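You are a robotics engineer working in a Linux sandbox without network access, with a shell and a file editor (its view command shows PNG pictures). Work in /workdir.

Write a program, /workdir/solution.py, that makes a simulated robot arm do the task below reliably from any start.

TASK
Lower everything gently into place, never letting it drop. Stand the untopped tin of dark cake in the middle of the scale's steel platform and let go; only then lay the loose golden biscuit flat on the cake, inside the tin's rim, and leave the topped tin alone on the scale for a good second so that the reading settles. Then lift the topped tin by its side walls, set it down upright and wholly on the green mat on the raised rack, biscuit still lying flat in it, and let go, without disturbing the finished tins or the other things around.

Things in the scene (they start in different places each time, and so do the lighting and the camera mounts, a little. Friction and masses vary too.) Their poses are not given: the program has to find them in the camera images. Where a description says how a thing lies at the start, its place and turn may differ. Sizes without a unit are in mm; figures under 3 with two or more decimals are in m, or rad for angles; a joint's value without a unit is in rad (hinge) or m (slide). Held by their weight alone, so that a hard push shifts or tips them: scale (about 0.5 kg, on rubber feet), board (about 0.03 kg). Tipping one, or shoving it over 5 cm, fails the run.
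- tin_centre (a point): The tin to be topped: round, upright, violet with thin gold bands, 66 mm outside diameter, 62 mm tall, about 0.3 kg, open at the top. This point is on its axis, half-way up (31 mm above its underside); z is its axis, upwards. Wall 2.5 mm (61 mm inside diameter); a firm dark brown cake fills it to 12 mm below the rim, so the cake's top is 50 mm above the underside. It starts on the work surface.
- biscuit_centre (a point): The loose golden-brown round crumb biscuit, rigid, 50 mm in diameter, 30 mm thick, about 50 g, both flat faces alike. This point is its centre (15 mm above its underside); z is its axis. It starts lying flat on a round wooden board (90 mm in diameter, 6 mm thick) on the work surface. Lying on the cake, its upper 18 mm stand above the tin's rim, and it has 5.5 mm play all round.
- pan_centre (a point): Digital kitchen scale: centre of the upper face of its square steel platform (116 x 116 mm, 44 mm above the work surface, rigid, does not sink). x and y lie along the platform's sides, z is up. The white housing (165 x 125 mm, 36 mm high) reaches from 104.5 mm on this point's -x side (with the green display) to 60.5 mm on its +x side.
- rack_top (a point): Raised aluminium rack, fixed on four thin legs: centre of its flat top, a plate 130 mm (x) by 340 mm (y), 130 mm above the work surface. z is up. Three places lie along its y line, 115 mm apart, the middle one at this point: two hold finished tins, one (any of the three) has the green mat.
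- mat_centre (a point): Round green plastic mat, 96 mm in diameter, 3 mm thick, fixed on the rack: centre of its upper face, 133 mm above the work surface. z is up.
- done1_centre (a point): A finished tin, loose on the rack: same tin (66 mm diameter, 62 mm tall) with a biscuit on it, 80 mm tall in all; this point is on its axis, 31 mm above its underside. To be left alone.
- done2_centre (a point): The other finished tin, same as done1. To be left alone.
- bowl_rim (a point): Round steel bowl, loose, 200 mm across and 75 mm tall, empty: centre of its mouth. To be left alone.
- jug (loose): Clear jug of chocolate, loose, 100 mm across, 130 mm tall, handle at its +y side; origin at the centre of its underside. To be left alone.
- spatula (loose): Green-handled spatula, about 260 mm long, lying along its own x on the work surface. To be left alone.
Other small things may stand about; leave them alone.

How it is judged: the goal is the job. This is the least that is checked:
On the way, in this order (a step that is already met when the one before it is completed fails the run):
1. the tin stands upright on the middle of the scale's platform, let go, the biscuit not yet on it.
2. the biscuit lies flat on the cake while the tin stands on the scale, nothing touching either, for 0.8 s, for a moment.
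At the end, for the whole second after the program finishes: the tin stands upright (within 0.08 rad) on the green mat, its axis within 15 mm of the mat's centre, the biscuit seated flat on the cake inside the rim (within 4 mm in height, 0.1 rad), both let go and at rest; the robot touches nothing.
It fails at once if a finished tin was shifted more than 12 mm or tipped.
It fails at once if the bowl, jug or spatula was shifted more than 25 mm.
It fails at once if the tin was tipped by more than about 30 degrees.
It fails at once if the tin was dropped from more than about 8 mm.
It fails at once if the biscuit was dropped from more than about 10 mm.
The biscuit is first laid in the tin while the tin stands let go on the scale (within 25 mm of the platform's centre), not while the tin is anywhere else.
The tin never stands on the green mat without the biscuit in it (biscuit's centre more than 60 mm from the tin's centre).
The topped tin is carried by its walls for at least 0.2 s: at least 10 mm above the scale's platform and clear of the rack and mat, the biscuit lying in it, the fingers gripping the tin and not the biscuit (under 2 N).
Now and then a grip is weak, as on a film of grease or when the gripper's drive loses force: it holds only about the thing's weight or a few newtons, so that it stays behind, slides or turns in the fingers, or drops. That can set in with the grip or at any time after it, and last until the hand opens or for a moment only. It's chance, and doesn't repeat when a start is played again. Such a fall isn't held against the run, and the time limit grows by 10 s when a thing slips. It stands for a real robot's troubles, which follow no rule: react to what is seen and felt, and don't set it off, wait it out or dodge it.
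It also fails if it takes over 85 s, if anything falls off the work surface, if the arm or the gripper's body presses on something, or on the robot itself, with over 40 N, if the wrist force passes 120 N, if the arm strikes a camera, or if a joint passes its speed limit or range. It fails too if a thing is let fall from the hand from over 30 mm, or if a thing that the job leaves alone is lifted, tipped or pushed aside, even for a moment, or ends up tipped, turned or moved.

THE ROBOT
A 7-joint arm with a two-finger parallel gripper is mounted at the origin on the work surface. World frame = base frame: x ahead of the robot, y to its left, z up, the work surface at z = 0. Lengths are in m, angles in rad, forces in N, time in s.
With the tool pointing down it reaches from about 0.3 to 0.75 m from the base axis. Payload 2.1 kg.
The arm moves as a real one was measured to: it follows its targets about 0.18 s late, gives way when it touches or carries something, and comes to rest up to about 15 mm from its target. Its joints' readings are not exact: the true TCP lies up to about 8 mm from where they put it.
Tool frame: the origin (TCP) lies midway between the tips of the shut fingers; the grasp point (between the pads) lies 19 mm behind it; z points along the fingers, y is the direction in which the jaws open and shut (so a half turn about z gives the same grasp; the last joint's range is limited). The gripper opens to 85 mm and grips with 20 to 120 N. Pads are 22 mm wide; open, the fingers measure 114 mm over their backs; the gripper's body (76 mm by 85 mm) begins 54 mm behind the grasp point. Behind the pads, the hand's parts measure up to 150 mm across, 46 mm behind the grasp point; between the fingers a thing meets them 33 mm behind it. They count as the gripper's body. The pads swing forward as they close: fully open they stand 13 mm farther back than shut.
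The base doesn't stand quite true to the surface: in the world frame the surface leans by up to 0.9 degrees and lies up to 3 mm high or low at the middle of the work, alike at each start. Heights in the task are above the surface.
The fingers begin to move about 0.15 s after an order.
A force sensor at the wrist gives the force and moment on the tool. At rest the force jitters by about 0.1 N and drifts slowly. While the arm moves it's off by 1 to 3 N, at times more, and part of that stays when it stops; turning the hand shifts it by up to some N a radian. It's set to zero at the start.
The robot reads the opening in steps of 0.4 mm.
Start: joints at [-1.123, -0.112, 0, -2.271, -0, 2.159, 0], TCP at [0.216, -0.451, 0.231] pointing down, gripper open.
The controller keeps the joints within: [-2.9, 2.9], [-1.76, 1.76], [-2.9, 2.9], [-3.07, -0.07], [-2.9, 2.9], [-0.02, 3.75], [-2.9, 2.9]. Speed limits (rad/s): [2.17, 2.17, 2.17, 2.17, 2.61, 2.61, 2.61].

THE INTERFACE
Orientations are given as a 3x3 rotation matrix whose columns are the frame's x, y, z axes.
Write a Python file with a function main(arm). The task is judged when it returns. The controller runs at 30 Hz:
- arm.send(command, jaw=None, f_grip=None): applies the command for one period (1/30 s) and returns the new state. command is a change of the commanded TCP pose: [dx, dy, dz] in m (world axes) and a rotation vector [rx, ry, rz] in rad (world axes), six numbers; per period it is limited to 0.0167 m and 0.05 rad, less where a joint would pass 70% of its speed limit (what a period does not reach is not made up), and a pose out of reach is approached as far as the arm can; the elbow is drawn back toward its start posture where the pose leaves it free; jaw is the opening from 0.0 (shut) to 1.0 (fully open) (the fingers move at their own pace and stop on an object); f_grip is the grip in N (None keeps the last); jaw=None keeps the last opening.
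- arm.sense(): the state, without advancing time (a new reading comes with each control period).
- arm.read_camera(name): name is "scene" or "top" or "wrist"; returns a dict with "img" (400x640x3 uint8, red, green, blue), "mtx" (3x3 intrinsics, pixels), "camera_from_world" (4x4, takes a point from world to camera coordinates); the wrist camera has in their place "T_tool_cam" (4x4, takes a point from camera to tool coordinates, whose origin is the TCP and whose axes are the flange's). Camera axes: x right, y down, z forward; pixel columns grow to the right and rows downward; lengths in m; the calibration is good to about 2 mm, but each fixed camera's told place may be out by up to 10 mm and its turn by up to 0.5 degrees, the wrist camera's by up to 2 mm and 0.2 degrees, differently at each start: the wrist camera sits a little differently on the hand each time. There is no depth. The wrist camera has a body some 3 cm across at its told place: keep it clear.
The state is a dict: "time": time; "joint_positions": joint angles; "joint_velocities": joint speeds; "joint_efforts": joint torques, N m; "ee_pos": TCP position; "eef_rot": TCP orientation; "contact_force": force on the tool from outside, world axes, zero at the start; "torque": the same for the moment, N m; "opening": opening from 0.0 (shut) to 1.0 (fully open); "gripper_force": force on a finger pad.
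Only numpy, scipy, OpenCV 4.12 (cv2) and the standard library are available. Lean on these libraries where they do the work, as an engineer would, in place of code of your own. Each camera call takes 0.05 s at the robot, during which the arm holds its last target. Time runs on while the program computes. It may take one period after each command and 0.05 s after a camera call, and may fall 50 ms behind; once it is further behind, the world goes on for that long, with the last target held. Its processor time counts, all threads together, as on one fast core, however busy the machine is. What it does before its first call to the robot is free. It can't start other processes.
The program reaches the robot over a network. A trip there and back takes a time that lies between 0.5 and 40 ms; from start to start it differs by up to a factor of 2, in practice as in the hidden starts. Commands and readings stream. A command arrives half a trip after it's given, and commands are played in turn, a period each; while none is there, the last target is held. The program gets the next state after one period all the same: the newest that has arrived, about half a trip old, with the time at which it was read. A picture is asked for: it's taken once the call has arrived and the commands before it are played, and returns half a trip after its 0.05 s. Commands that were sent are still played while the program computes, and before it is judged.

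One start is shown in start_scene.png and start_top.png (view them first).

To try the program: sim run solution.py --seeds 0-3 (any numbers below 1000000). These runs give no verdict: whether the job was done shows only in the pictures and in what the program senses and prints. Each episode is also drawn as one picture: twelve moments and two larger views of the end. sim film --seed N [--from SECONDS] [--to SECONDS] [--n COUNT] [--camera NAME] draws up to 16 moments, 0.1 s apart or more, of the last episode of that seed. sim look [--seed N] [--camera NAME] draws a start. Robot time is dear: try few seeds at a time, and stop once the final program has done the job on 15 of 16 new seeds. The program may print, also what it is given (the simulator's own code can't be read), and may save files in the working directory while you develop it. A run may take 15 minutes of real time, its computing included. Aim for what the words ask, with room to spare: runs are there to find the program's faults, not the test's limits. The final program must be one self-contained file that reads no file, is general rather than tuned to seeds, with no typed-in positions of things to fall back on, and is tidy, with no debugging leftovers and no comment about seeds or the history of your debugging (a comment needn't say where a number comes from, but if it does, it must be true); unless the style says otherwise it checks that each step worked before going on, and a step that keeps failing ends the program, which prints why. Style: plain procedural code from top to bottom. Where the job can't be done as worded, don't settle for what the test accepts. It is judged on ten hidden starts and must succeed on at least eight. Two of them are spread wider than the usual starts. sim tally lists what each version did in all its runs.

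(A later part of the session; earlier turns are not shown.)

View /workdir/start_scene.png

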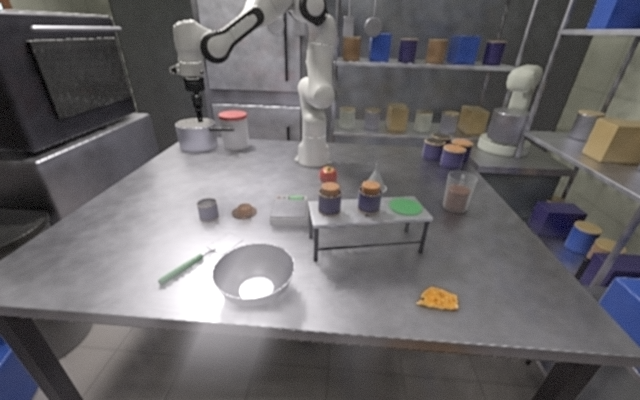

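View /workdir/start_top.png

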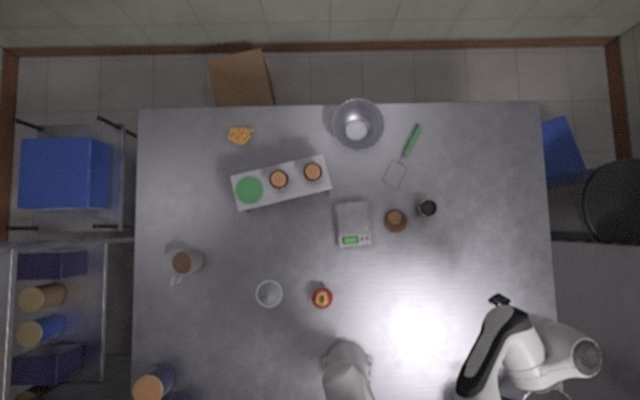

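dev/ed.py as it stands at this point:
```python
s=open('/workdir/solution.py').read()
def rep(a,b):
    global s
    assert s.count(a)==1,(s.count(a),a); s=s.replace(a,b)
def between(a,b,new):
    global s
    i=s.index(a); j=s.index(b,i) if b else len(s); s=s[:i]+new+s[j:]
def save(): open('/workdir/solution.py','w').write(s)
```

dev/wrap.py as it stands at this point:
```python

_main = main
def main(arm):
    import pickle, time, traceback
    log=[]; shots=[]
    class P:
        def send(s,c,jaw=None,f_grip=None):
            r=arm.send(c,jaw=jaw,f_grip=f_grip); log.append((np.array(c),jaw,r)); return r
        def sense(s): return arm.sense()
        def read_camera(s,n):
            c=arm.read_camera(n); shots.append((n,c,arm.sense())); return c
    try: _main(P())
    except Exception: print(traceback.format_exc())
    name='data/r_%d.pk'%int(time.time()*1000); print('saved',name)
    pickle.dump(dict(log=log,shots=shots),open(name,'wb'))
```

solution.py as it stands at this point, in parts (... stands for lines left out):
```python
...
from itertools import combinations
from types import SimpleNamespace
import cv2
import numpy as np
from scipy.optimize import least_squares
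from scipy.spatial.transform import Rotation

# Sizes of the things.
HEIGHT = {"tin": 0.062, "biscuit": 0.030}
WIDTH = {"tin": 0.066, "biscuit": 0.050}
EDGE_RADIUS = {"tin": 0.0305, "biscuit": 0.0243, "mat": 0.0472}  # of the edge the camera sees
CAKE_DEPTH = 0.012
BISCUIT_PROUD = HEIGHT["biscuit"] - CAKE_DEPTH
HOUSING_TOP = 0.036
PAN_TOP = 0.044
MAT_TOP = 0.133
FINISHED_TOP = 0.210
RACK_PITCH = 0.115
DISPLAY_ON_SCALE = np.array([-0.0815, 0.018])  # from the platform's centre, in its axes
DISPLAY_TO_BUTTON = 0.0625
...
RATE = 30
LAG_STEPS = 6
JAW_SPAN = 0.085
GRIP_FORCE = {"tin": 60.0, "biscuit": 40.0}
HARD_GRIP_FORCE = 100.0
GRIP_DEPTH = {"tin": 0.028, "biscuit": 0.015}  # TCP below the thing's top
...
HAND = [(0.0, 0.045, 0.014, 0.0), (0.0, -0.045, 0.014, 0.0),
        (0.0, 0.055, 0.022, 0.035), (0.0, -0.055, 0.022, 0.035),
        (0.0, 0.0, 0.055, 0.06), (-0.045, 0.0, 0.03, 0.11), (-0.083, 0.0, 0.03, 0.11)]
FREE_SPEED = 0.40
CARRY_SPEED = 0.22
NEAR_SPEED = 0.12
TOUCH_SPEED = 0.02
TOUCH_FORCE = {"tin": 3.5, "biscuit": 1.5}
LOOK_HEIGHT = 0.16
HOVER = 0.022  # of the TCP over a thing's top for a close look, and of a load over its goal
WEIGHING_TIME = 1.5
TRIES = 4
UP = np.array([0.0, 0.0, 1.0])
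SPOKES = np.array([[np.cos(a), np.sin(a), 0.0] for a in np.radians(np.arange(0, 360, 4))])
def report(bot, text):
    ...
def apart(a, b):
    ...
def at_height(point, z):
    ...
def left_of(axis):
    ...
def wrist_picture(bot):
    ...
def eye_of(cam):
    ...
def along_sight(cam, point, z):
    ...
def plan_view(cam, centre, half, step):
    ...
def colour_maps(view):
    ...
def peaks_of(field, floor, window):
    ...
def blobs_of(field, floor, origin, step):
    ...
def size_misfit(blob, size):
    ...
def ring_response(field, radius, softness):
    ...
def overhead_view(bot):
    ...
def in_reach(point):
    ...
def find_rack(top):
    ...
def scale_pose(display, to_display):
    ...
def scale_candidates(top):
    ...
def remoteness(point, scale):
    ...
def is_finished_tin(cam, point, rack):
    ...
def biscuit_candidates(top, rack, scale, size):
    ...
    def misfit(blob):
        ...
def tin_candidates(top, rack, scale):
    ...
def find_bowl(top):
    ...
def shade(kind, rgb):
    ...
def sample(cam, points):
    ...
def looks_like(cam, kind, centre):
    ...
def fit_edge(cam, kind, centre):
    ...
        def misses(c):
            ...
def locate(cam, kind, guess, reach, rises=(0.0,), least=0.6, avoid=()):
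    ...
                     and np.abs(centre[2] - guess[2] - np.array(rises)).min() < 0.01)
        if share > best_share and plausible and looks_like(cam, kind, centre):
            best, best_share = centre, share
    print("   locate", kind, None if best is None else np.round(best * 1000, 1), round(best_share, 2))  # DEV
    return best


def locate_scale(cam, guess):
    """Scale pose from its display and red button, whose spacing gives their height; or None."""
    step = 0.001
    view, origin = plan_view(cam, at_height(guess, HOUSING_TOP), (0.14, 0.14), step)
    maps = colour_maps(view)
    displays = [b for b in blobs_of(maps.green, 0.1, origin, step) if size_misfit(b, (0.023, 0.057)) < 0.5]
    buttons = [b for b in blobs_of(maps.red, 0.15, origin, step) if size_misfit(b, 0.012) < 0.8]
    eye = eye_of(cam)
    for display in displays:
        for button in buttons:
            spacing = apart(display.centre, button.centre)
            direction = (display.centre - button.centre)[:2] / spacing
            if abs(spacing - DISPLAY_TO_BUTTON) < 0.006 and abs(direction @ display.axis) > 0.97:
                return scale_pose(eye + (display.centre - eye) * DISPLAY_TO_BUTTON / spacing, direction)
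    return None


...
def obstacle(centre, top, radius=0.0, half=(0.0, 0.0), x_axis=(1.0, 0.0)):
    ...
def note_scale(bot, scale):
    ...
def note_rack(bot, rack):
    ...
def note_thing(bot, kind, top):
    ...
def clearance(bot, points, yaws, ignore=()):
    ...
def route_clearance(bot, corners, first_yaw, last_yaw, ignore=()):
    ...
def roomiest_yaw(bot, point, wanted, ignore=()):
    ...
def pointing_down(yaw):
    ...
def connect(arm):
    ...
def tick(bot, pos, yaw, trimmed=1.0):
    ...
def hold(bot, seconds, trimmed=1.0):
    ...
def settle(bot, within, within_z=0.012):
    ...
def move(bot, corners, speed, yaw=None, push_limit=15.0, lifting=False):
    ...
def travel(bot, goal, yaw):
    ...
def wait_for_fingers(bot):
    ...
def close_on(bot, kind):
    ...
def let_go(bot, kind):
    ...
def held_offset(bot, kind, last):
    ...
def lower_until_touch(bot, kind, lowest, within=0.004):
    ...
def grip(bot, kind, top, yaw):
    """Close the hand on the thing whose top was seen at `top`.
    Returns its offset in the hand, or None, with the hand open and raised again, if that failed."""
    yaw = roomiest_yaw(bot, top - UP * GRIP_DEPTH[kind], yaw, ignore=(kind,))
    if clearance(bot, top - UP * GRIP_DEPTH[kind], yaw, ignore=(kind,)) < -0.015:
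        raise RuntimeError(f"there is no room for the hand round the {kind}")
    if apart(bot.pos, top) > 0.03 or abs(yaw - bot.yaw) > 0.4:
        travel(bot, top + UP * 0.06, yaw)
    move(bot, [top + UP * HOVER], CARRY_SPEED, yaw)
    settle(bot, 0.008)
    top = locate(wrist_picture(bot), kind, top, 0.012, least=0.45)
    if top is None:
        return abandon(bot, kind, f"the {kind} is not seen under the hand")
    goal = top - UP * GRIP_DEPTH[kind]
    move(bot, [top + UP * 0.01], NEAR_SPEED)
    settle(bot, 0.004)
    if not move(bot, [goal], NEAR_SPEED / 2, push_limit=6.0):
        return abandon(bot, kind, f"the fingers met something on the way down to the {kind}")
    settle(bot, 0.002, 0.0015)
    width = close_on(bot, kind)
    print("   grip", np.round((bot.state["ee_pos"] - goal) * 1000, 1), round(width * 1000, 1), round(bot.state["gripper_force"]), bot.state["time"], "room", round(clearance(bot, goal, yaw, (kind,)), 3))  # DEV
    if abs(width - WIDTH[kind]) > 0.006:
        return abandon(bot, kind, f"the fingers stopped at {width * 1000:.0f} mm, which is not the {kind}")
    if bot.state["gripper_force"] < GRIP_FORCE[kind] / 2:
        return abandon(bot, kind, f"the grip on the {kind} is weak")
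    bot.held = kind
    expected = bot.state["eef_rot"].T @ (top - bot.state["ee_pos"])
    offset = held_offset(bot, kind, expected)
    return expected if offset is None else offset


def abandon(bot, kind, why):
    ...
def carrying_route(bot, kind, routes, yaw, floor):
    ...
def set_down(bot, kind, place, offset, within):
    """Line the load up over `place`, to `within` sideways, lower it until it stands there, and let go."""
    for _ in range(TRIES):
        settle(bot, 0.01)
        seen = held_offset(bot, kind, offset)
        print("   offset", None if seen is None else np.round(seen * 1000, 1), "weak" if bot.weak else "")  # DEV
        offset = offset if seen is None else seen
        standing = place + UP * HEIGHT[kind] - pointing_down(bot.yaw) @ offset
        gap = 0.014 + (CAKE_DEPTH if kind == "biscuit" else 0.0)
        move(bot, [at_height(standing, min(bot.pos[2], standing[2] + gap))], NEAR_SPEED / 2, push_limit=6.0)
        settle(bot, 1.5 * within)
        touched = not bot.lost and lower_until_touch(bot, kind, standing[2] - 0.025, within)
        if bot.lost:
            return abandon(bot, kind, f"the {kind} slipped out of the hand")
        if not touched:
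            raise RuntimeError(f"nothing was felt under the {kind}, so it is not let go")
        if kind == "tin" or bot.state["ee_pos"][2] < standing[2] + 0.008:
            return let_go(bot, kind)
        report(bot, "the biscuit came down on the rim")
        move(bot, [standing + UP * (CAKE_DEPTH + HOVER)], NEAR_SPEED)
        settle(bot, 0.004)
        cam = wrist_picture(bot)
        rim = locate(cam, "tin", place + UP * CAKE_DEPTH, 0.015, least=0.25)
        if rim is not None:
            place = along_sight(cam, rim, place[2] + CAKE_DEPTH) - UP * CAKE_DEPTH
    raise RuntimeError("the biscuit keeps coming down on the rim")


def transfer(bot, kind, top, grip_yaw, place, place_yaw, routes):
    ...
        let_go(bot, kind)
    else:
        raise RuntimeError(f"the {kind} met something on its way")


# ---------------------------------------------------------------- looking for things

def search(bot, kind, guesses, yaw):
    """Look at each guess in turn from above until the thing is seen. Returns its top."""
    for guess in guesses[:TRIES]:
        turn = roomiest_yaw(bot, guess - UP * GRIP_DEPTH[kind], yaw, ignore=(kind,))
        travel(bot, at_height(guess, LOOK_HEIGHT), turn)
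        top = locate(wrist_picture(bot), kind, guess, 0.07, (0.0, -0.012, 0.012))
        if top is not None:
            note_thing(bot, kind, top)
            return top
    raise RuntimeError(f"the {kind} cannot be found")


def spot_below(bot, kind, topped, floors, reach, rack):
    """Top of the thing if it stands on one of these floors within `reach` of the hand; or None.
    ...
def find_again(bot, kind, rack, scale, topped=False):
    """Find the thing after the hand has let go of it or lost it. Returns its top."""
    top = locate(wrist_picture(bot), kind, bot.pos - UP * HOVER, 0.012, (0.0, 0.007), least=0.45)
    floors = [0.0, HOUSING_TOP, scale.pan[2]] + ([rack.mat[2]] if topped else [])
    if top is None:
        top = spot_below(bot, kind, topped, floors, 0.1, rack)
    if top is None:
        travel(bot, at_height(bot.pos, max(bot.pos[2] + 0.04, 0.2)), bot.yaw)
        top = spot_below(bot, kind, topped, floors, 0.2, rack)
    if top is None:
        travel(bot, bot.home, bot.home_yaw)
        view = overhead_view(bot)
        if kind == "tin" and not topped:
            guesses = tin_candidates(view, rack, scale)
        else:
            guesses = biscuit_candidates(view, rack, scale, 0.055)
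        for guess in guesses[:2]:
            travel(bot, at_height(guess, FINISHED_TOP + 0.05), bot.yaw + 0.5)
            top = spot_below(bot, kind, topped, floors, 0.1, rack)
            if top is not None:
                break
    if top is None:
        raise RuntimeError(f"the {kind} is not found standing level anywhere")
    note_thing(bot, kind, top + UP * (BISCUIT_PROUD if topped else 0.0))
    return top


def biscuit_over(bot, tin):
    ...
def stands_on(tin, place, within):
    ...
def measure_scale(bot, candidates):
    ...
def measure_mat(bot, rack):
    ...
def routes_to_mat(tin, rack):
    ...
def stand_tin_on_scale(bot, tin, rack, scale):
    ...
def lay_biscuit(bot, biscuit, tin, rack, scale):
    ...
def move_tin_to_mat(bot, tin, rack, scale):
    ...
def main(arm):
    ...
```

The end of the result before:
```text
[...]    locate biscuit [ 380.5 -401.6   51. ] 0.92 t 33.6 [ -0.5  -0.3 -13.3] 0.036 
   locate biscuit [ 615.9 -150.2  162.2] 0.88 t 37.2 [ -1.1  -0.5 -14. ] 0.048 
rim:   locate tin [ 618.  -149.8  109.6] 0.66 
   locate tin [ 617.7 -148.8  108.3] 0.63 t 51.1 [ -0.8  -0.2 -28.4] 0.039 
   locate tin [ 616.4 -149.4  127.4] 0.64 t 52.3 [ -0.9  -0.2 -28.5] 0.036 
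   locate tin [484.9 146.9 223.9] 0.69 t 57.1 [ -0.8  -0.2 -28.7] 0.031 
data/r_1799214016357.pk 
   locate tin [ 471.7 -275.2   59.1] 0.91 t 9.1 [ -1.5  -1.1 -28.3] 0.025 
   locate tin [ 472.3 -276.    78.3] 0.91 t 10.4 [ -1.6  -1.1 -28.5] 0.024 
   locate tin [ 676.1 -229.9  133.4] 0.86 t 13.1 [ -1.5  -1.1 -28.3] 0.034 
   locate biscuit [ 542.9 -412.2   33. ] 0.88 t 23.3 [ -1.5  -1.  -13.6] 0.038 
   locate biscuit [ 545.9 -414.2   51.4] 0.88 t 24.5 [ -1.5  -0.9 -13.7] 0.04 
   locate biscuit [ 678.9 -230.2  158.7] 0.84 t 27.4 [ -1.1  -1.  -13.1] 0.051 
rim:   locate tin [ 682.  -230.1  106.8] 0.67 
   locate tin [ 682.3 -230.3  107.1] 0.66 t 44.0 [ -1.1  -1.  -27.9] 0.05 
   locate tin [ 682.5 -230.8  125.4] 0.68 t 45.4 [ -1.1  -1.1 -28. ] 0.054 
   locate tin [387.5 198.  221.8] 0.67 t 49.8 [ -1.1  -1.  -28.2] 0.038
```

```bash
cd /workdir/dev; python3 - <<'E'
from ed import *
between('''        settle(bot, 0.004)
        cam = wrist_picture(bot)
        rim''','''    raise RuntimeError("the biscuit keeps''','')
rep('''        offset = offset if seen is None else seen
''','''        offset = offset if seen is None else seen
        if kind == "biscuit":
            rim = locate(wrist_picture(bot), "tin", place + UP * CAKE_DEPTH, 0.01, least=0.5)
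            place = place if rim is None else rim - UP * CAKE_DEPTH
''')
save()
E
cd ..; dev/go.sh 11,17,46,60
```

```text
seed 11: ran (58.32 s, 0.72 s of it while the program computed)
  peaks (forces smoothed over 0.04 s; joint_speed as a share of its limit): {'wrist_N': 6.01, 'joint_speed': 0.51}
  printed:
       scale [ 0.67786433 -0.22855082  0.0456652 ] 0.4788231108154739
       locate tin [ 470.6 -276.1   58.6] 0.98
       locate tin [ 471.5 -275.7   58.4] 0.96
       grip [ 2.  -0.5 -0.8] 63.3 69 9.375 room 0.041
       locate tin [ 471.3 -275.2   59.1] 0.9
       locate tin [ 471.4 -276.1   74.9] 0.91
       locate tin [ 675.7 -230.3  134. ] 0.9
       offset [ -2.   -1.1 -29.3] 
       touch [ 683.6 -229.7   77.4] expected [ 680.1 -228.6] 78.3
       locate tin [ 681.1 -229.6  106.1] 0.91
    [ 17.5 s] the tin stands on the scale, 3 mm from its middle
       locate biscuit [ 542.7 -412.7   35.4] 0.73
       locate biscuit [ 543.  -413.1   33.2] 0.91
       grip [ 1.9 -1.   0.5] 48.2 41 25.4667 room 0.079
       locate biscuit [ 543.3 -413.6   32.8] 0.84
       locate biscuit [ 541.7 -412.7   48.7] 0.83
       locate biscuit [ 679.9 -229.4  159.1] 0.81
       offset [ -0.7  -1.  -13.7] 
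       locate tin [ 682.  -230.1  106.7] 0.62
       touch [ 682.6 -231.   110.7] expected [ 683.1 -230.6] 111.1
       locate tin [ 681.3 -229.8  106.4] 0.67
       locate biscuit [ 680.5 -231.   126.1] 0.89
       over [-0.8 -1.1 19.7]
    [ 35.3 s] the biscuit lies on the cake, 1 mm from its middle
       locate mat [389.5 199.5 137.9] 0.97
       locate tin [ 681.9 -230.5  106.5] 0.69
       grip [ 2.1 -0.3  0.3] 63.3 65 46.1333 room 0.356
       locate tin [ 682.4 -230.3  107. ] 0.62
       locate tin [ 682.8 -230.8  121.1] 0.62
       locate tin [387.5 197.1 224.4] 0.69
       offset [ -1.6  -1.1 -29.9] 
       touch [392.9 201.9 170.1] expected [390.9 200.8] 170.0
       locate tin [391.2 200.2 198.8] 0.7
       locate biscuit [391.6 198.6 217.8] 0.79
       over [ 0.5 -1.6 19. ]
    [ 56.9 s] the topped tin stands on the mat, 2 mm from its middle
    saved data/r_1799214360691.pk
seed 17: ran (54.58 s, 0.61 s of it while the program computed)
  peaks (forces smoothed over 0.04 s; joint_speed as a share of its limit): {'wrist_N': 5.6, 'joint_speed': 0.53}
  printed:
       scale [ 0.58498515 -0.10841514  0.04616094] 0.537842856998419
       locate tin [ 559.9 -342.7   60.6] 0.97
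       locate tin [ 559.4 -342.9   61. ] 0.97
       grip [ 0.7 -0.2  0.5] 62.9 66 9.7917 room 0.115
       locate tin [ 559.9 -342.9   61.2] 0.96
       locate tin [ 559.6 -343.    75.6] 0.96
       locate tin [ 586.3 -105.5  130.9] 0.94
       offset [ -0.1  -0.3 -28. ] 
       touch [ 584.9 -109.1   80.9] expected [ 585.3 -108.6] 80.1
       locate tin [ 584.4 -109.5  108.5] 1.0
    [ 17.4 s] the tin stands on the scale, 1 mm from its middle
       locate biscuit [ 684.8 -225.1   36.7] 0.86
       locate biscuit [ 682.6 -222.8   33. ] 0.64
       grip [ 0.5 -0.1  0.6] 48.2 41 24.9917 room 0.05
       locate biscuit [ 682.8 -223.5   34.6] 0.61
       locate biscuit [ 686.1 -224.8   47.7] 0.66
       locate biscuit [ 583.2 -111.2  164.9] 0.77
       offset [ -2.7  -0.2 -19.1] 
       locate tin [ 584.7 -109.9  108.2] 0.66
       touch [ 590.1 -109.4  107.2] expected [ 587.  -108.7] 107.1
       locate tin [ 584.5 -109.8  108.7] 0.7
       locate biscuit [ 586.4 -111.5  128.4] 0.91
       over [ 2.  -1.7 19.7]
    [ 35.5 s] the biscuit lies on the cake, 3 mm from its middle
       locate mat [606.7 118.5 139.1] 0.99
       locate tin [ 584.9 -109.7  108.9] 0.69
       grip [1.7 0.7 0.8] 62.9 66 44.4083 room 0.094
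       locate tin [ 584.7 -109.9  109.7] 0.73
       locate tin [ 582.6 -110.5  123.3] 0.74
       locate tin [606.3 116.8 223.2] 0.58
       offset [ -1.   -0.4 -26. ] 
       touch [608.8 120.2 174.4] expected [606.9 119.6] 175.1
       locate tin [608.1 119.2 200.4] 0.7
       locate biscuit [609.9 121.3 218.8] 0.8
       over [ 1.8  2.1 18.4]
    [ 53.2 s] the topped tin stands on the mat, 2 mm from its middle
    saved data/r_1799214349823.pk
seed 46: ran (55.11 s, 0.58 s of it while the program computed)
  peaks (forces smoothed over 0.04 s; joint_speed as a share of its limit): {'wrist_N': 4.96, 'joint_speed': 0.4}
  printed:
       scale [ 0.56649358 -0.1404396   0.04561641] 1.0632292215701968
       locate tin [ 358.9 -383.8   56.7] 0.97
       locate tin [ 359.5 -382.7   57.4] 1.0
       grip [ 1.7 -1.8  0. ] 64.5 66 9.8917 room 0.165
       locate tin [ 360.9 -383.5   56.9] 0.93
       locate tin [ 361.4 -383.4   72. ] 0.92
       locate tin [ 565.5 -140.   131.6] 0.96
       offset [  0.8  -0.7 -27.3] 
       touch [ 570.1 -143.8   79. ] expected [ 566.7 -141.4] 80.3
       locate tin [ 569.4 -144.   106.6] 1.0
    [ 18.5 s] the tin stands on the scale, 5 mm from its middle
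       locate biscuit [ 524.3 -264.7   42.3] 0.61
       locate biscuit [ 524.5 -261.4   33.6] 0.78
       grip [ 0.2 -0.1  0.7] 48.2 41 24.375 room 0.037
       locate biscuit [ 524.7 -259.5   32.3] 0.77
       locate biscuit [ 527.8 -261.4   46.3] 0.74
       locate biscuit [ 568.1 -137.3  162.5] 0.79
       offset [  0.8  -0.5 -15.1] 
       locate tin [ 569.7 -145.   107.5] 0.66
       touch [ 570.1 -146.5  109.5] expected [ 569.8 -145.9] 110.4
       locate tin [ 569.2 -144.4  107.1] 0.74
       locate biscuit [ 569.9 -145.6  124.6] 0.88
       over [ 0.7 -1.2 17.5]
    [ 33.5 s] the biscuit lies on the cake, 1 mm from its middle
       locate mat [564.8 240.8 139.6] 1.0
       locate tin [ 569.6 -144.4  107.6] 0.74
       grip [1.1 0.6 0.6] 64.1 66 43.225 room 0.044
       locate tin [ 569.7 -144.4  108. ] 0.67
       locate tin [ 567.8 -145.   122.2] 0.7
       locate tin [563.7 240.9 223.5] 0.7
       offset [ -0.7  -0.6 -27.4] 
       touch [569.2 242.6 174.7] expected [565.4 241.5] 174.2
       locate tin [568.2 241.7 201.2] 0.69
       locate biscuit [569.9 240.3 220.5] 0.77
       over [ 1.7 -1.4 19.3]
    [ 53.7 s] the topped tin stands on the mat, 4 mm from its middle
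    saved data/r_1799214352805.pk
seed 60: ran (56.32 s, 0.5 s of it while the program computed)
  peaks (forces smoothed over 0.04 s; joint_speed as a share of its limit): {'wrist_N': 6.09, 'joint_speed': 0.61}
  printed:
       scale [ 0.65638171 -0.18244804  0.04618323] 0.5404593047081282
       locate tin [ 541.  -335.1   58. ] 1.0
       locate tin [ 540.9 -334.9   58.6] 0.97
       grip [ 1.1 -0.5  1.1] 64.1 66 11.3583 room 0.076
       locate tin [ 540.4 -334.4   59.1] 1.0
       locate tin [ 539.5 -334.    72.6] 1.0
       locate tin [ 654.3 -182.   134.2] 0.98
       offset [  0.5  -1.7 -27.5] 
       touch [ 660.4 -184.5   79.4] expected [ 656.8 -184.2] 80.7
       locate tin [ 659.3 -183.4  106.6] 0.96
    [ 19.2 s] the tin stands on the scale, 3 mm from its middle
       locate biscuit [ 421.7 -243.5   34.4] 0.79
       locate biscuit [ 420.3 -243.    38. ] 0.59
       grip [ 1.9 -0.9 -0.6] 47.8 41 24.7917 room 0.101
       locate biscuit [ 422.4 -242.    32.2] 0.76
       locate biscuit [ 424.1 -242.2   47.5] 0.88
       locate biscuit [ 659.6 -181.2  156.7] 0.86
       offset [  0.9  -2.  -10.1] 
       locate tin [ 660.2 -183.8  106.6] 0.61
       touch [ 660.  -186.6  114.6] expected [ 660.5 -186. ] 114.5
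       locate tin [ 659.6 -183.5  106.3] 0.68
       locate biscuit [ 659.2 -185.1  126.1] 0.92
       over [-0.4 -1.7 19.9]
    [ 34.5 s] the biscuit lies on the cake, 2 mm from its middle
       locate mat [496.  212.4 136.9] 0.99
       locate tin [ 660.  -183.7  107.2] 0.68
       grip [ 0.5 -0.7 -0.4] 64.1 65 44.275 room 0.065
       locate tin [ 659.5 -183.1  107.4] 0.69
       locate tin [ 658.  -181.9  122.2] 0.69
       locate tin [492.8 212.6 224. ] 0.7
       offset [ -0.5  -1.5 -30.2] 
       touch [501.9 215.  171.7] expected [497.4 213.3] 168.7
       locate tin [499.3 214.8 199.3] 0.71
       locate biscuit [501.2 214.  218.4] 0.9
       over [ 1.9 -0.8 19.1]
    [ 54.9 s] the topped tin stands on the mat, 4 mm from its middle
    saved data/r_1799214356963.pk
seed 11 drawn, picture: /workdir/pics/film_11_11.png
seed 17 drawn, picture: /workdir/pics/film_11_17.png
seed 46 drawn, picture: /workdir/pics/film_11_46.png
seed 60 drawn, picture: /workdir/pics/film_11_60.png
4 run
```

```bash
cd /workdir; cat > dev/bis.py <<'E'
import sys; sys.path.insert(0,'/workdir')
import solution as S
from solution import *
import pickle,glob
def cases():
    out=[]
    for f in sorted(glob.glob('data/r_*')):
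        d=pickle.load(open(f,'rb')); W=[(c,s) for n,c,s in d['shots'] if n=='wrist']
        for k,(c,s) in enumerate(W):
            if 0.5<s['opening']<0.62 and s['ee_pos'][2]<0.03 and W[k-1][1]['opening']>0.9:
                cams=[wrist_picture(SimpleNamespace(arm=SimpleNamespace(read_camera=lambda n:c,sense=lambda:s))) for c,s in W[k-2:k+8]]
                # in-hand measure against a clear background, referred back to the grip
                j=next((j for j in range(k,min(k+8,len(W))) if W[j][1]['ee_pos'][2]>0.12 and W[j][1]['opening']<0.62),None)
                if j is None: continue
                sj=W[j][1]; t=locate(cams[j-k+2],'biscuit',sj['ee_pos']+UP*0.015,0.008,(0,-.005,.005))
                truth=s['ee_pos']+s['eef_rot']@sj['eef_rot'].T@(t-sj['ee_pos'])
                out.append((cams[:3],truth))
    return out
if __name__=='__main__':
    C=cases(); pickle.dump(C,open('data/biscases.pk','wb')); ims=[]
    for cams,t in C:
        v,o=plan_view(cams[1],t,(0.05,0.05),0.0004); f=shade('biscuit',v)
        lg=np.log(v+15); h=(lg[...,1]-lg[...,2])-0.55*(lg[...,0]-lg[...,1])
        ims.append(np.vstack([v[...,::-1],np.dstack([np.clip(f*110,0,255)]*3),np.dstack([np.clip(cv2.GaussianBlur(h,(0,0),1.5)*1500+40,0,255)]*3)]))
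    cv2.imwrite('z.png',np.hstack(ims).astype('u1'))
E
python3 dev/bis.py >/dev/null
```

View /workdir/z.png

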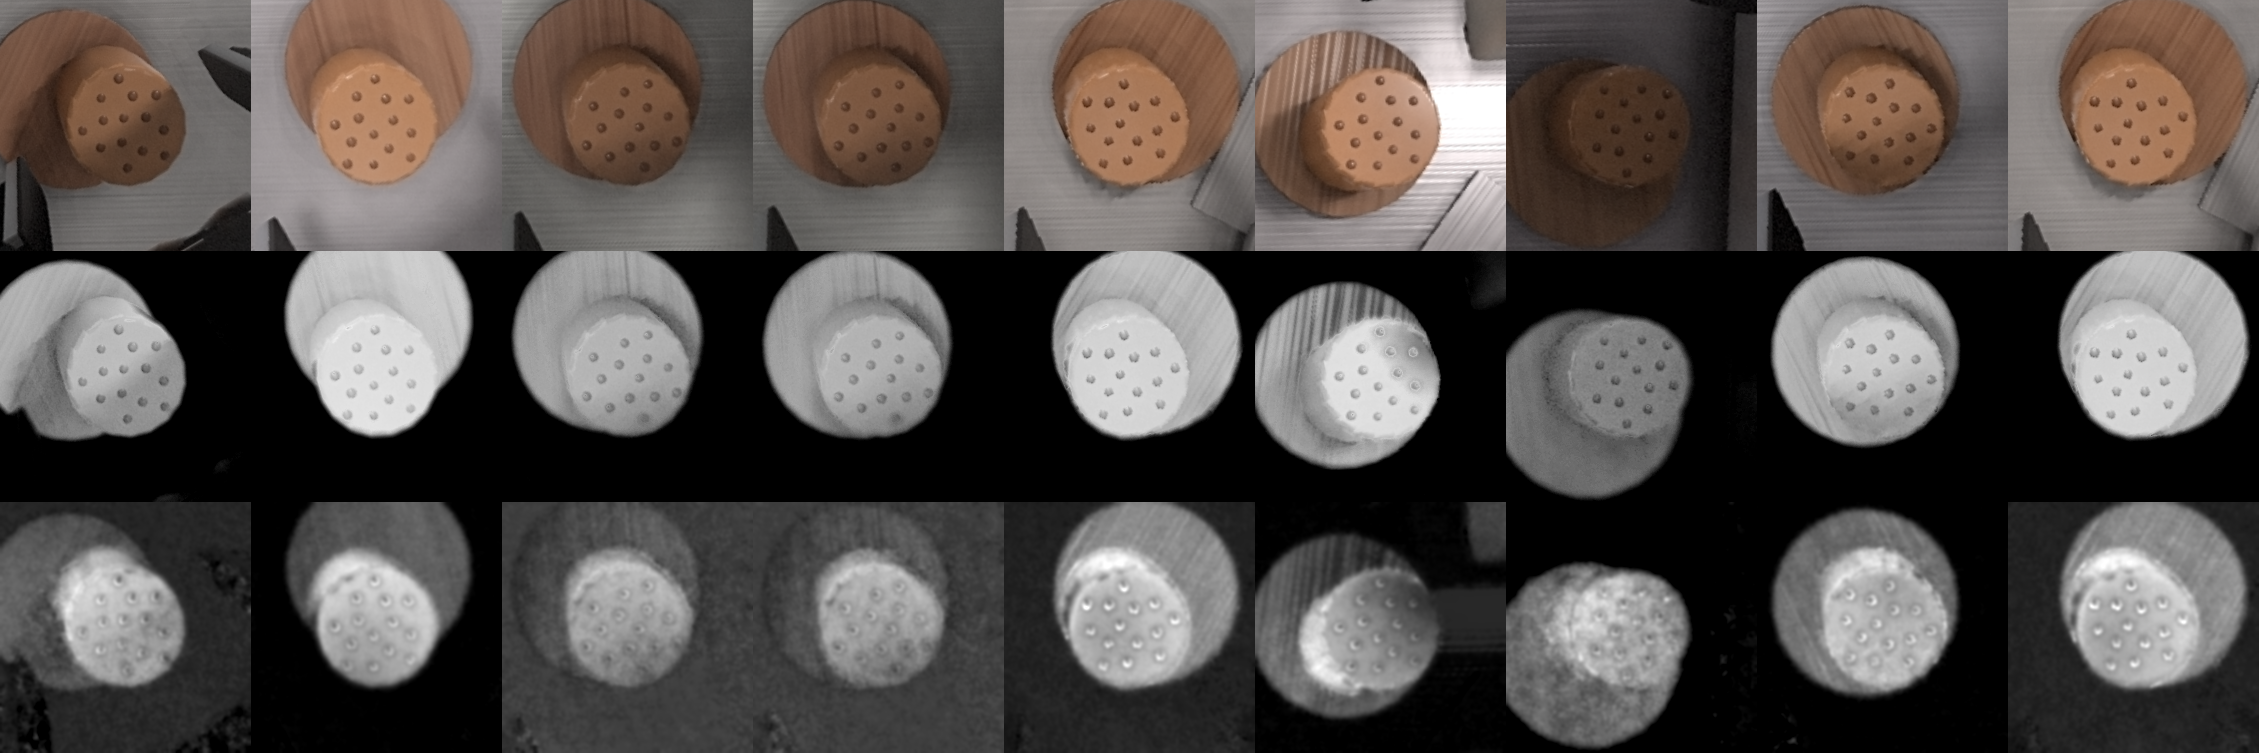

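```bash
cd /workdir/dev; python3 - <<'E'
from ed import *
rep('"mat": 0.0472}  # of the edge the camera sees','"board": 0.045, "mat": 0.0472}  # as the camera sees it')
rep('''    if kind == "biscuit":
        return np.clip(''','''    if kind == "board":
        return 2 * (r - b)
    if kind == "biscuit":
        return np.clip(''')
rep('''    if kind == "biscuit":
        return golden''','''    if kind != "tin":
        return golden''')
save()
E
cd ..; cat > dev/bis2.py <<'E'
import sys; sys.path.insert(0,'/workdir')
from solution import *
import solution; solution.print=lambda *a:None
import pickle
np.set_printoptions(precision=1,suppress=True,floatmode='fixed')
for cams,t in pickle.load(open('data/biscases.pk','rb')):
    for cam in cams[:2]:
        b=locate(cam,'biscuit',t+[.002,.002,.003],0.012,least=.45)
        w=locate(cam,'board',b-UP*.03,0.03,least=.45) if b is not None else None
        print('%3.0f'%(eye_of(cam)[2]*1000),None if b is None else (b-t)*1000,None if w is None else ((along_sight(cam,b,w[2]+.03)-t)*1000,round(fit_edge(cam,'board',w)[1],2)),end=' | ')
    print()
E
python3 dev/bis2.py
```

```text
190 [ 0.9 -0.3 -1.1] (array([ 1.5,  0.1, -2.5]), np.float64(0.79)) | 157 [ 0.2  0.3 -0.8] (array([ 0.7,  0.6, -1.8]), np.float64(0.79)) | 
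301 [-0.2 -0.4  2.2] (array([ 1.9,  0.4, -5.1]), np.float64(0.84)) | 195 [-0.7  0.2  0.4] (array([ 0.7,  1.1, -2.9]), np.float64(0.79)) | 
301 [-2.6 -0.2  8.7] None | 192 [-1.0  0.3  1.1] (array([-0.3,  0.7, -0.4]), np.float64(0.83)) | 
221 [-1.6  0.6  2.6] (array([-0.0,  1.6, -1.7]), np.float64(0.98)) | 191 [-0.4  0.8  0.4] (array([ 0.4,  1.3, -1.5]), np.float64(0.88)) | 
300 [-0.3 -0.5  1.5] (array([ 1.1, -0.4, -2.7]), np.float64(0.67)) | 194 [-0.4 -0.7  0.1] (array([ 1.3,  0.2, -3.6]), np.float64(0.58)) | 
303 [ 1.4  0.5 -1.3] (array([ 1.5,  1.0, -3.7]), np.float64(0.87)) | 198 [-0.8  2.8 -4.9] (array([-0.5,  2.0, -3.4]), np.float64(0.87)) | 
301 [ 0.1 -4.1  7.6] (array([ 0.3, -1.8, -0.8]), np.float64(0.67)) | 206 [ 0.3 -0.7 -1.0] (array([ 0.5,  0.5, -3.4]), np.float64(0.66)) | 
300 [-0.3 -1.7  1.7] (array([ 0.9, -1.1, -3.8]), np.float64(1.0)) | 198 [-1.4 -0.7  4.5] (array([ 1.8,  0.9, -2.3]), np.float64(0.99)) | 
301 [-0.9  0.7  2.8] (array([ 1.7,  1.0, -5.3]), np.float64(0.66)) | 198 [-0.7  0.5  0.8] (array([ 1.0,  1.4, -3.2]), np.float64(0.66)) |
```

```bash
cd /workdir/dev; python3 - <<'E'
from ed import *
rep('"board": 0.045,','"board": 0.0444,')
rep('''def locate_scale(''','''def locate_to_grip(cam, kind, guess, reach, slack):
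    """Like `locate`, for a thing whose height is known to about `slack`. A biscuit shows poorly
    against its board, so its height is taken from the board if it lies on it."""
    top = locate(cam, kind, guess, reach, (0.0, -slack, slack), least=0.45)
    if top is None or kind != "biscuit":
        return top
    board = locate(cam, "board", top - UP * HEIGHT[kind], 0.025, (0.0, -0.006), least=0.45)
    return top if board is None else along_sight(cam, top, board[2] + HEIGHT[kind])


def locate_scale(''')
rep("top = locate(wrist_picture(bot), kind, top, 0.012, least=0.45)","top = locate_to_grip(wrist_picture(bot), kind, top, 0.012, 0.005)")
between("def search","        if top is not None:\n            note_thing",'''def search(bot, kind, guesses, yaw):
    """Look at the guesses from above, at the best one from two sides, until the thing is seen.
    Returns its top."""
    looks = [(guess, turn) for guess in guesses[:1] for turn in (yaw, yaw - 1.0)]
    for guess, turn in looks + [(guess, yaw) for guess in guesses[1:TRIES]]:
        turn = roomiest_yaw(bot, guess - UP * GRIP_DEPTH[kind], turn, ignore=(kind,))
        travel(bot, at_height(guess, LOOK_HEIGHT), turn)
        top = locate_to_grip(wrist_picture(bot), kind, guess, 0.07, 0.01)
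''')
save()
E
cd ..; cat > dev/wrap.py <<'E'

_main = main
def main(arm):
    import pickle, time, traceback
    log=[]; shots=[]; F=dict(n=0,p=None,left=0,done=set())
    class P:
        def send(s,c,jaw=None,f_grip=None):
            st=arm.sense()
            if st['gripper_force']>15 and F['p'] is None and st['opening']>0.4:
                F['p']=st['ee_pos'].copy(); F['k']='biscuit' if st['opening']<0.65 else ('topped' if F.get('b') else 'tin')
                if F['k']=='biscuit': F['b']=1
            if st['opening']>0.95: F['p']=None
            if F['p'] is not None and F['k'] in FAULT and F['k'] not in F['done'] and apart(st['ee_pos'],F['p'])>FAULT[F['k']]:
                F['done'].add(F['k']); F['left']=7; F['w']=st['opening']+0.05; print('   INJECT drop',F['k'],st['time'],st['ee_pos'])
            if F['left']: F['left']-=1; jaw=F['w']
            r=arm.send(c,jaw=jaw,f_grip=f_grip); log.append((np.array(c),jaw,r)); return r
        def sense(s): return arm.sense()
        def read_camera(s,n):
            c=arm.read_camera(n); shots.append((n,c,arm.sense())); return c
    try: _main(P())
    except Exception: print(traceback.format_exc())
    name='data/r_%d.pk'%int(time.time()*1000); print('saved',name)
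    pickle.dump(dict(log=log,shots=shots),open(name,'wb'))
E
cat > dev/go.sh <<'E'
#!/bin/bash
cd /workdir; (cat solution.py; echo "FAULT=dict($2)"; cat dev/wrap.py) > dev/run.py; sim run dev/run.py --seeds $1
E
dev/go.sh 29 "tin=0.08"; dev/go.sh 40 "biscuit=0.1";  dev/go.sh 5 "topped=0.2"
```

```text
seed 29: ran (92.55 s, 1.94 s of it while the program computed)
  peaks (forces smoothed over 0.04 s; joint_speed as a share of its limit): {'wrist_N': 5.03, 'joint_speed': 0.3}
  printed:
       scale [ 0.64366315 -0.05698958  0.04788803] 0.4199920227394381
       locate tin [ 361.9 -402.3   56.7] 1.0
       locate tin [ 362.6 -401.1   57.4] 1.0
       grip [ 1.9 -1.6  0. ] 64.5 66 10.0917 room 0.128
       locate tin [ 363.3 -402.3   57.6] 0.97
       locate tin [ 363.6 -402.5   72.8] 0.97
       INJECT drop tin 12.8583 [ 0.41585998 -0.33926274  0.10576729]
    [ 13.4 s] the tin slipped out of the hand
       locate tin None 0.45
       locate tin [ 444.2 -298.5   60.2] 1.0
       locate tin [ 442.4 -296.4   59.4] 1.0
       grip [ 1.3 -1.   0.4] 64.5 66 20.6917 room 0.065
       locate tin [ 443.  -296.8   59.6] 0.98
       locate tin [ 442.2 -296.    73.8] 0.97
       locate tin [642.9 -57.3 131.8] 0.98
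       offset [ -0.8  -0.9 -25.3] 
       touch [648.4 -59.2  84.1] expected [644.7 -57.5] 84.6
       locate tin [647.1 -59.3 109.3] 1.0
    [ 29.2 s] the tin stands on the scale, 4 mm from its middle
       locate biscuit [ 542.1 -424.8   32.5] 0.72
       locate board [ 539.5 -426.     6.7] 0.87
       locate biscuit [ 542.9 -422.2   31.3] 0.6
       locate board [ 540.  -424.6    4.5] 0.86
       grip [ 0.6  0.5 -1.1] 48.2 41 35.9167 room 0.23
       locate biscuit [ 540.4 -422.7   33.6] 0.83
       locate biscuit [ 546.2 -422.4   44.2] 0.81
    [ 37.0 s] the grip on the biscuit does not hold; putting it back
       touch [ 540.3 -421.9   18.5] expected [ 541.5 -423. ] 40.5
       locate biscuit [ 541.5 -419.8   28.9] 0.68
       locate biscuit [ 540.8 -420.1   31.3] 0.73
       locate board [ 539.7 -424.3    4.6] 0.94
       grip [-0.9  0.6 -0.2] 48.2 41 43.9083 room 0.228
       locate biscuit [ 538.1 -419.9   33.4] 0.8
       locate biscuit [ 544.6 -419.1   43. ] 0.83
    [ 45.0 s] the grip on the biscuit does not hold; putting it back
       touch [ 538.3 -420.2   19.4] expected [ 539.3 -421. ] 40.6
       locate biscuit [ 540.5 -417.4   29.2] 0.64
       locate biscuit [ 540.7 -417.8   29.5] 0.71
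       locate board [ 539.9 -424.4    4.6] 0.92
       grip [ 1.5 -1.1  0.2] 47.8 41 52.8833 room 0.226
       locate biscuit [ 538.6 -420.3   33.6] 0.78
       locate biscuit [ 544.6 -419.1   41.5] 0.82
    [ 54.0 s] the grip on the biscuit does not hold; putting it back
       touch [ 537.2 -418.4   19.8] expected [ 538.5 -419.1] 40.6
       locate biscuit [ 538.5 -416.1   29.2] 0.64
       locate biscuit [ 538.8 -416.1   30. ] 0.7
       locate board [ 539.8 -424.3    5.8] 0.97
       grip [-0.8  0.7 -0. ] 47.8 41 60.4583 room 0.225
       locate biscuit [ 539.8 -414.    27.6] 0.72
       locate biscuit [ 541.5 -415.7   42.6] 0.83
       locate biscuit [645.4 -59.6 163.9] 0.73
       offset [ -0.9  -0.4 -14.1] 
       locate tin [648.  -60.  110.1] 0.67
       touch [649.9 -60.  114.6] expected [649.  -60.1] 114.0
       locate tin [647.5 -59.7 108.8] 0.67
       locate biscuit [649.1 -59.8 129.9] 0.84
       over [ 1.7 -0.1 21.1]
    [ 71.8 s] the biscuit lies on the cake, 2 mm from its middle
       locate mat [611.9 268.9 141.1] 0.93
       locate tin [648.  -59.4 108.7] 0.71
       grip [ 1.6  1.  -0.9] 62.9 65 80.2333 room 0.038
       locate tin [647.  -58.7 110.3] 0.69
       locate tin [646.1 -59.8 125.7] 0.74
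       locate tin [610.4 267.3 227.9] 0.67
       offset [ -2.1  -0.6 -29.8] 
       touch [616.1 272.4 173.5] expected [613.  270.9] 173.3
       locate tin [614.7 270.6 202.8] 0.68
       locate biscuit [616.1 273.3 221.3] 0.79
       over [ 1.4  2.6 18.5]
    [ 91.1 s] the topped tin stands on the mat, 3 mm from its middle
    saved data/r_1799214540815.pk
seed 29 drawn, picture: /workdir/pics/film_12_29.png
1 run
seed 40: ran (38.95 s, 1.22 s of it while the program computed)
  peaks (forces smoothed over 0.04 s; joint_speed as a share of its limit): {'wrist_N': 4.26, 'joint_speed': 0.56}
  printed:
       scale [ 0.660478   -0.08377808  0.04398866] 0.46735816050592843
       locate tin [ 508.9 -316.    57.5] 0.96
       locate tin [ 509.1 -315.5   57.6] 0.98
       grip [ 1.6 -0.5 -0.9] 62.9 66 9.7167 room 0.138
       locate tin [ 510.4 -316.9   57.7] 0.97
       locate tin [ 510.7 -318.1   73.6] 0.96
       locate tin [659.5 -85.5 131.9] 0.98
       offset [ -0.8   0.7 -29.1] 
       touch [664.  -84.4  78.1] expected [660.9 -82.8] 76.9
       locate tin [663.5 -85.9 106.9] 1.0
    [ 18.2 s] the tin stands on the scale, 4 mm from its middle
       locate biscuit [ 354.4 -416.2   28.3] 0.77
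       locate board [ 349.3 -410.4    1.2] 0.86
       locate biscuit [ 352.4 -417.    31.3] 0.79
       locate board [ 3.491e+02 -4.100e+02 -3.000e-01] 0.81
       grip [ 0.9 -1.2 -0.8] 48.2 41 25.6083 room 0.297
       locate biscuit [ 355.7 -417.9   27.6] 0.64
       locate biscuit [ 354.8 -420.9   46.8] 0.71
       INJECT drop biscuit 28.6417 [ 0.42429324 -0.33983472  0.14752033]
    [ 29.1 s] the biscuit slipped out of the hand
       locate biscuit None 0.45
       locate biscuit None 0.55
       locate biscuit None 0.55
       locate biscuit None 0.55
       locate biscuit None 0.55
    [ 37.5 s] stopped: the biscuit is not found standing level anywhere
    saved data/r_1799214586123.pk
seed 40 drawn, picture: /workdir/pics/film_13_40.png
1 run
seed 5: ran (62.43 s, 1.39 s of it while the program computed)
  peaks (forces smoothed over 0.04 s; joint_speed as a share of its limit): {'wrist_N': 5.46, 'joint_speed': 0.41}
  printed:
       scale [ 0.54107829 -0.01116954  0.04500574] 0.4872764657867535
       locate tin [ 539.3 -351.8   57.5] 0.97
       locate tin [ 539.  -351.8   58.4] 1.0
       grip [ 0.5 -0.5  0.5] 63.3 65 9.9667 room 0.071
       locate tin [ 539.  -351.2   58.6] 0.98
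       locate tin [ 539.3 -351.3   72.6] 0.96
       locate tin [542.1  -7.  129.4] 0.92
       offset [ -0.   -1.2 -27.9] 
       touch [541.6 -13.   79.6] expected [541.7 -12.3] 79.1
       locate tin [541.  -12.4 106.7] 1.0
    [ 18.2 s] the tin stands on the scale, 1 mm from its middle
       locate biscuit [ 578.3 -238.    35.2] 0.83
       locate board [ 564.1 -227.     8.2] 0.59
       locate biscuit [ 577.5 -237.3   34.3] 0.87
       locate board [ 563.9 -226.3    6.6] 0.53
       grip [ 0.6 -0.4  1.9] 47.8 42 25.4333 room 0.103
       locate biscuit [ 577.2 -237.1   34.5] 0.81
       locate biscuit [ 580.3 -238.1   45.4] 0.8
       locate biscuit [542.6  -9.8 154.9] 0.73
       offset [  0.9  -1.2 -10.4] 
       locate tin [541.3 -13.4 107.7] 0.6
       touch [541.9 -15.6 114.2] expected [541.1 -14.9] 115.3
       locate tin [541.1 -12.9 106.4] 0.68
       locate biscuit [541.9 -14.8 125.9] 0.9
       over [ 0.8 -1.9 19.5]
    [ 35.0 s] the biscuit lies on the cake, 2 mm from its middle
       locate mat [554.8 407.4 140.8] 0.97
       locate tin [541.2 -12.8 107.9] 0.69
       grip [1.8 0.7 0.9] 63.3 66 45.0917 room 0.064
       locate tin [540.7 -12.1 107.5] 0.76
       locate tin [538.4 -12.1 121.5] 0.82
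       INJECT drop topped 48.3917 [0.39642385 0.12916031 0.19989775]
    [ 48.9 s] the tin slipped out of the hand
       locate tin None 0.45
       locate biscuit None 0.55
       locate biscuit [354.8 111.6  96.8] 0.74
       locate tin None 0.45
       locate biscuit [346.6 114.7  90.7] 0.79
       locate tin None 0.45
       locate biscuit None 0.55
    [ 60.9 s] stopped: the tin is not found standing level anywhere
    saved data/r_1799214650348.pk
seed 5 drawn, picture: /workdir/pics/film_14_5.png
1 run
```

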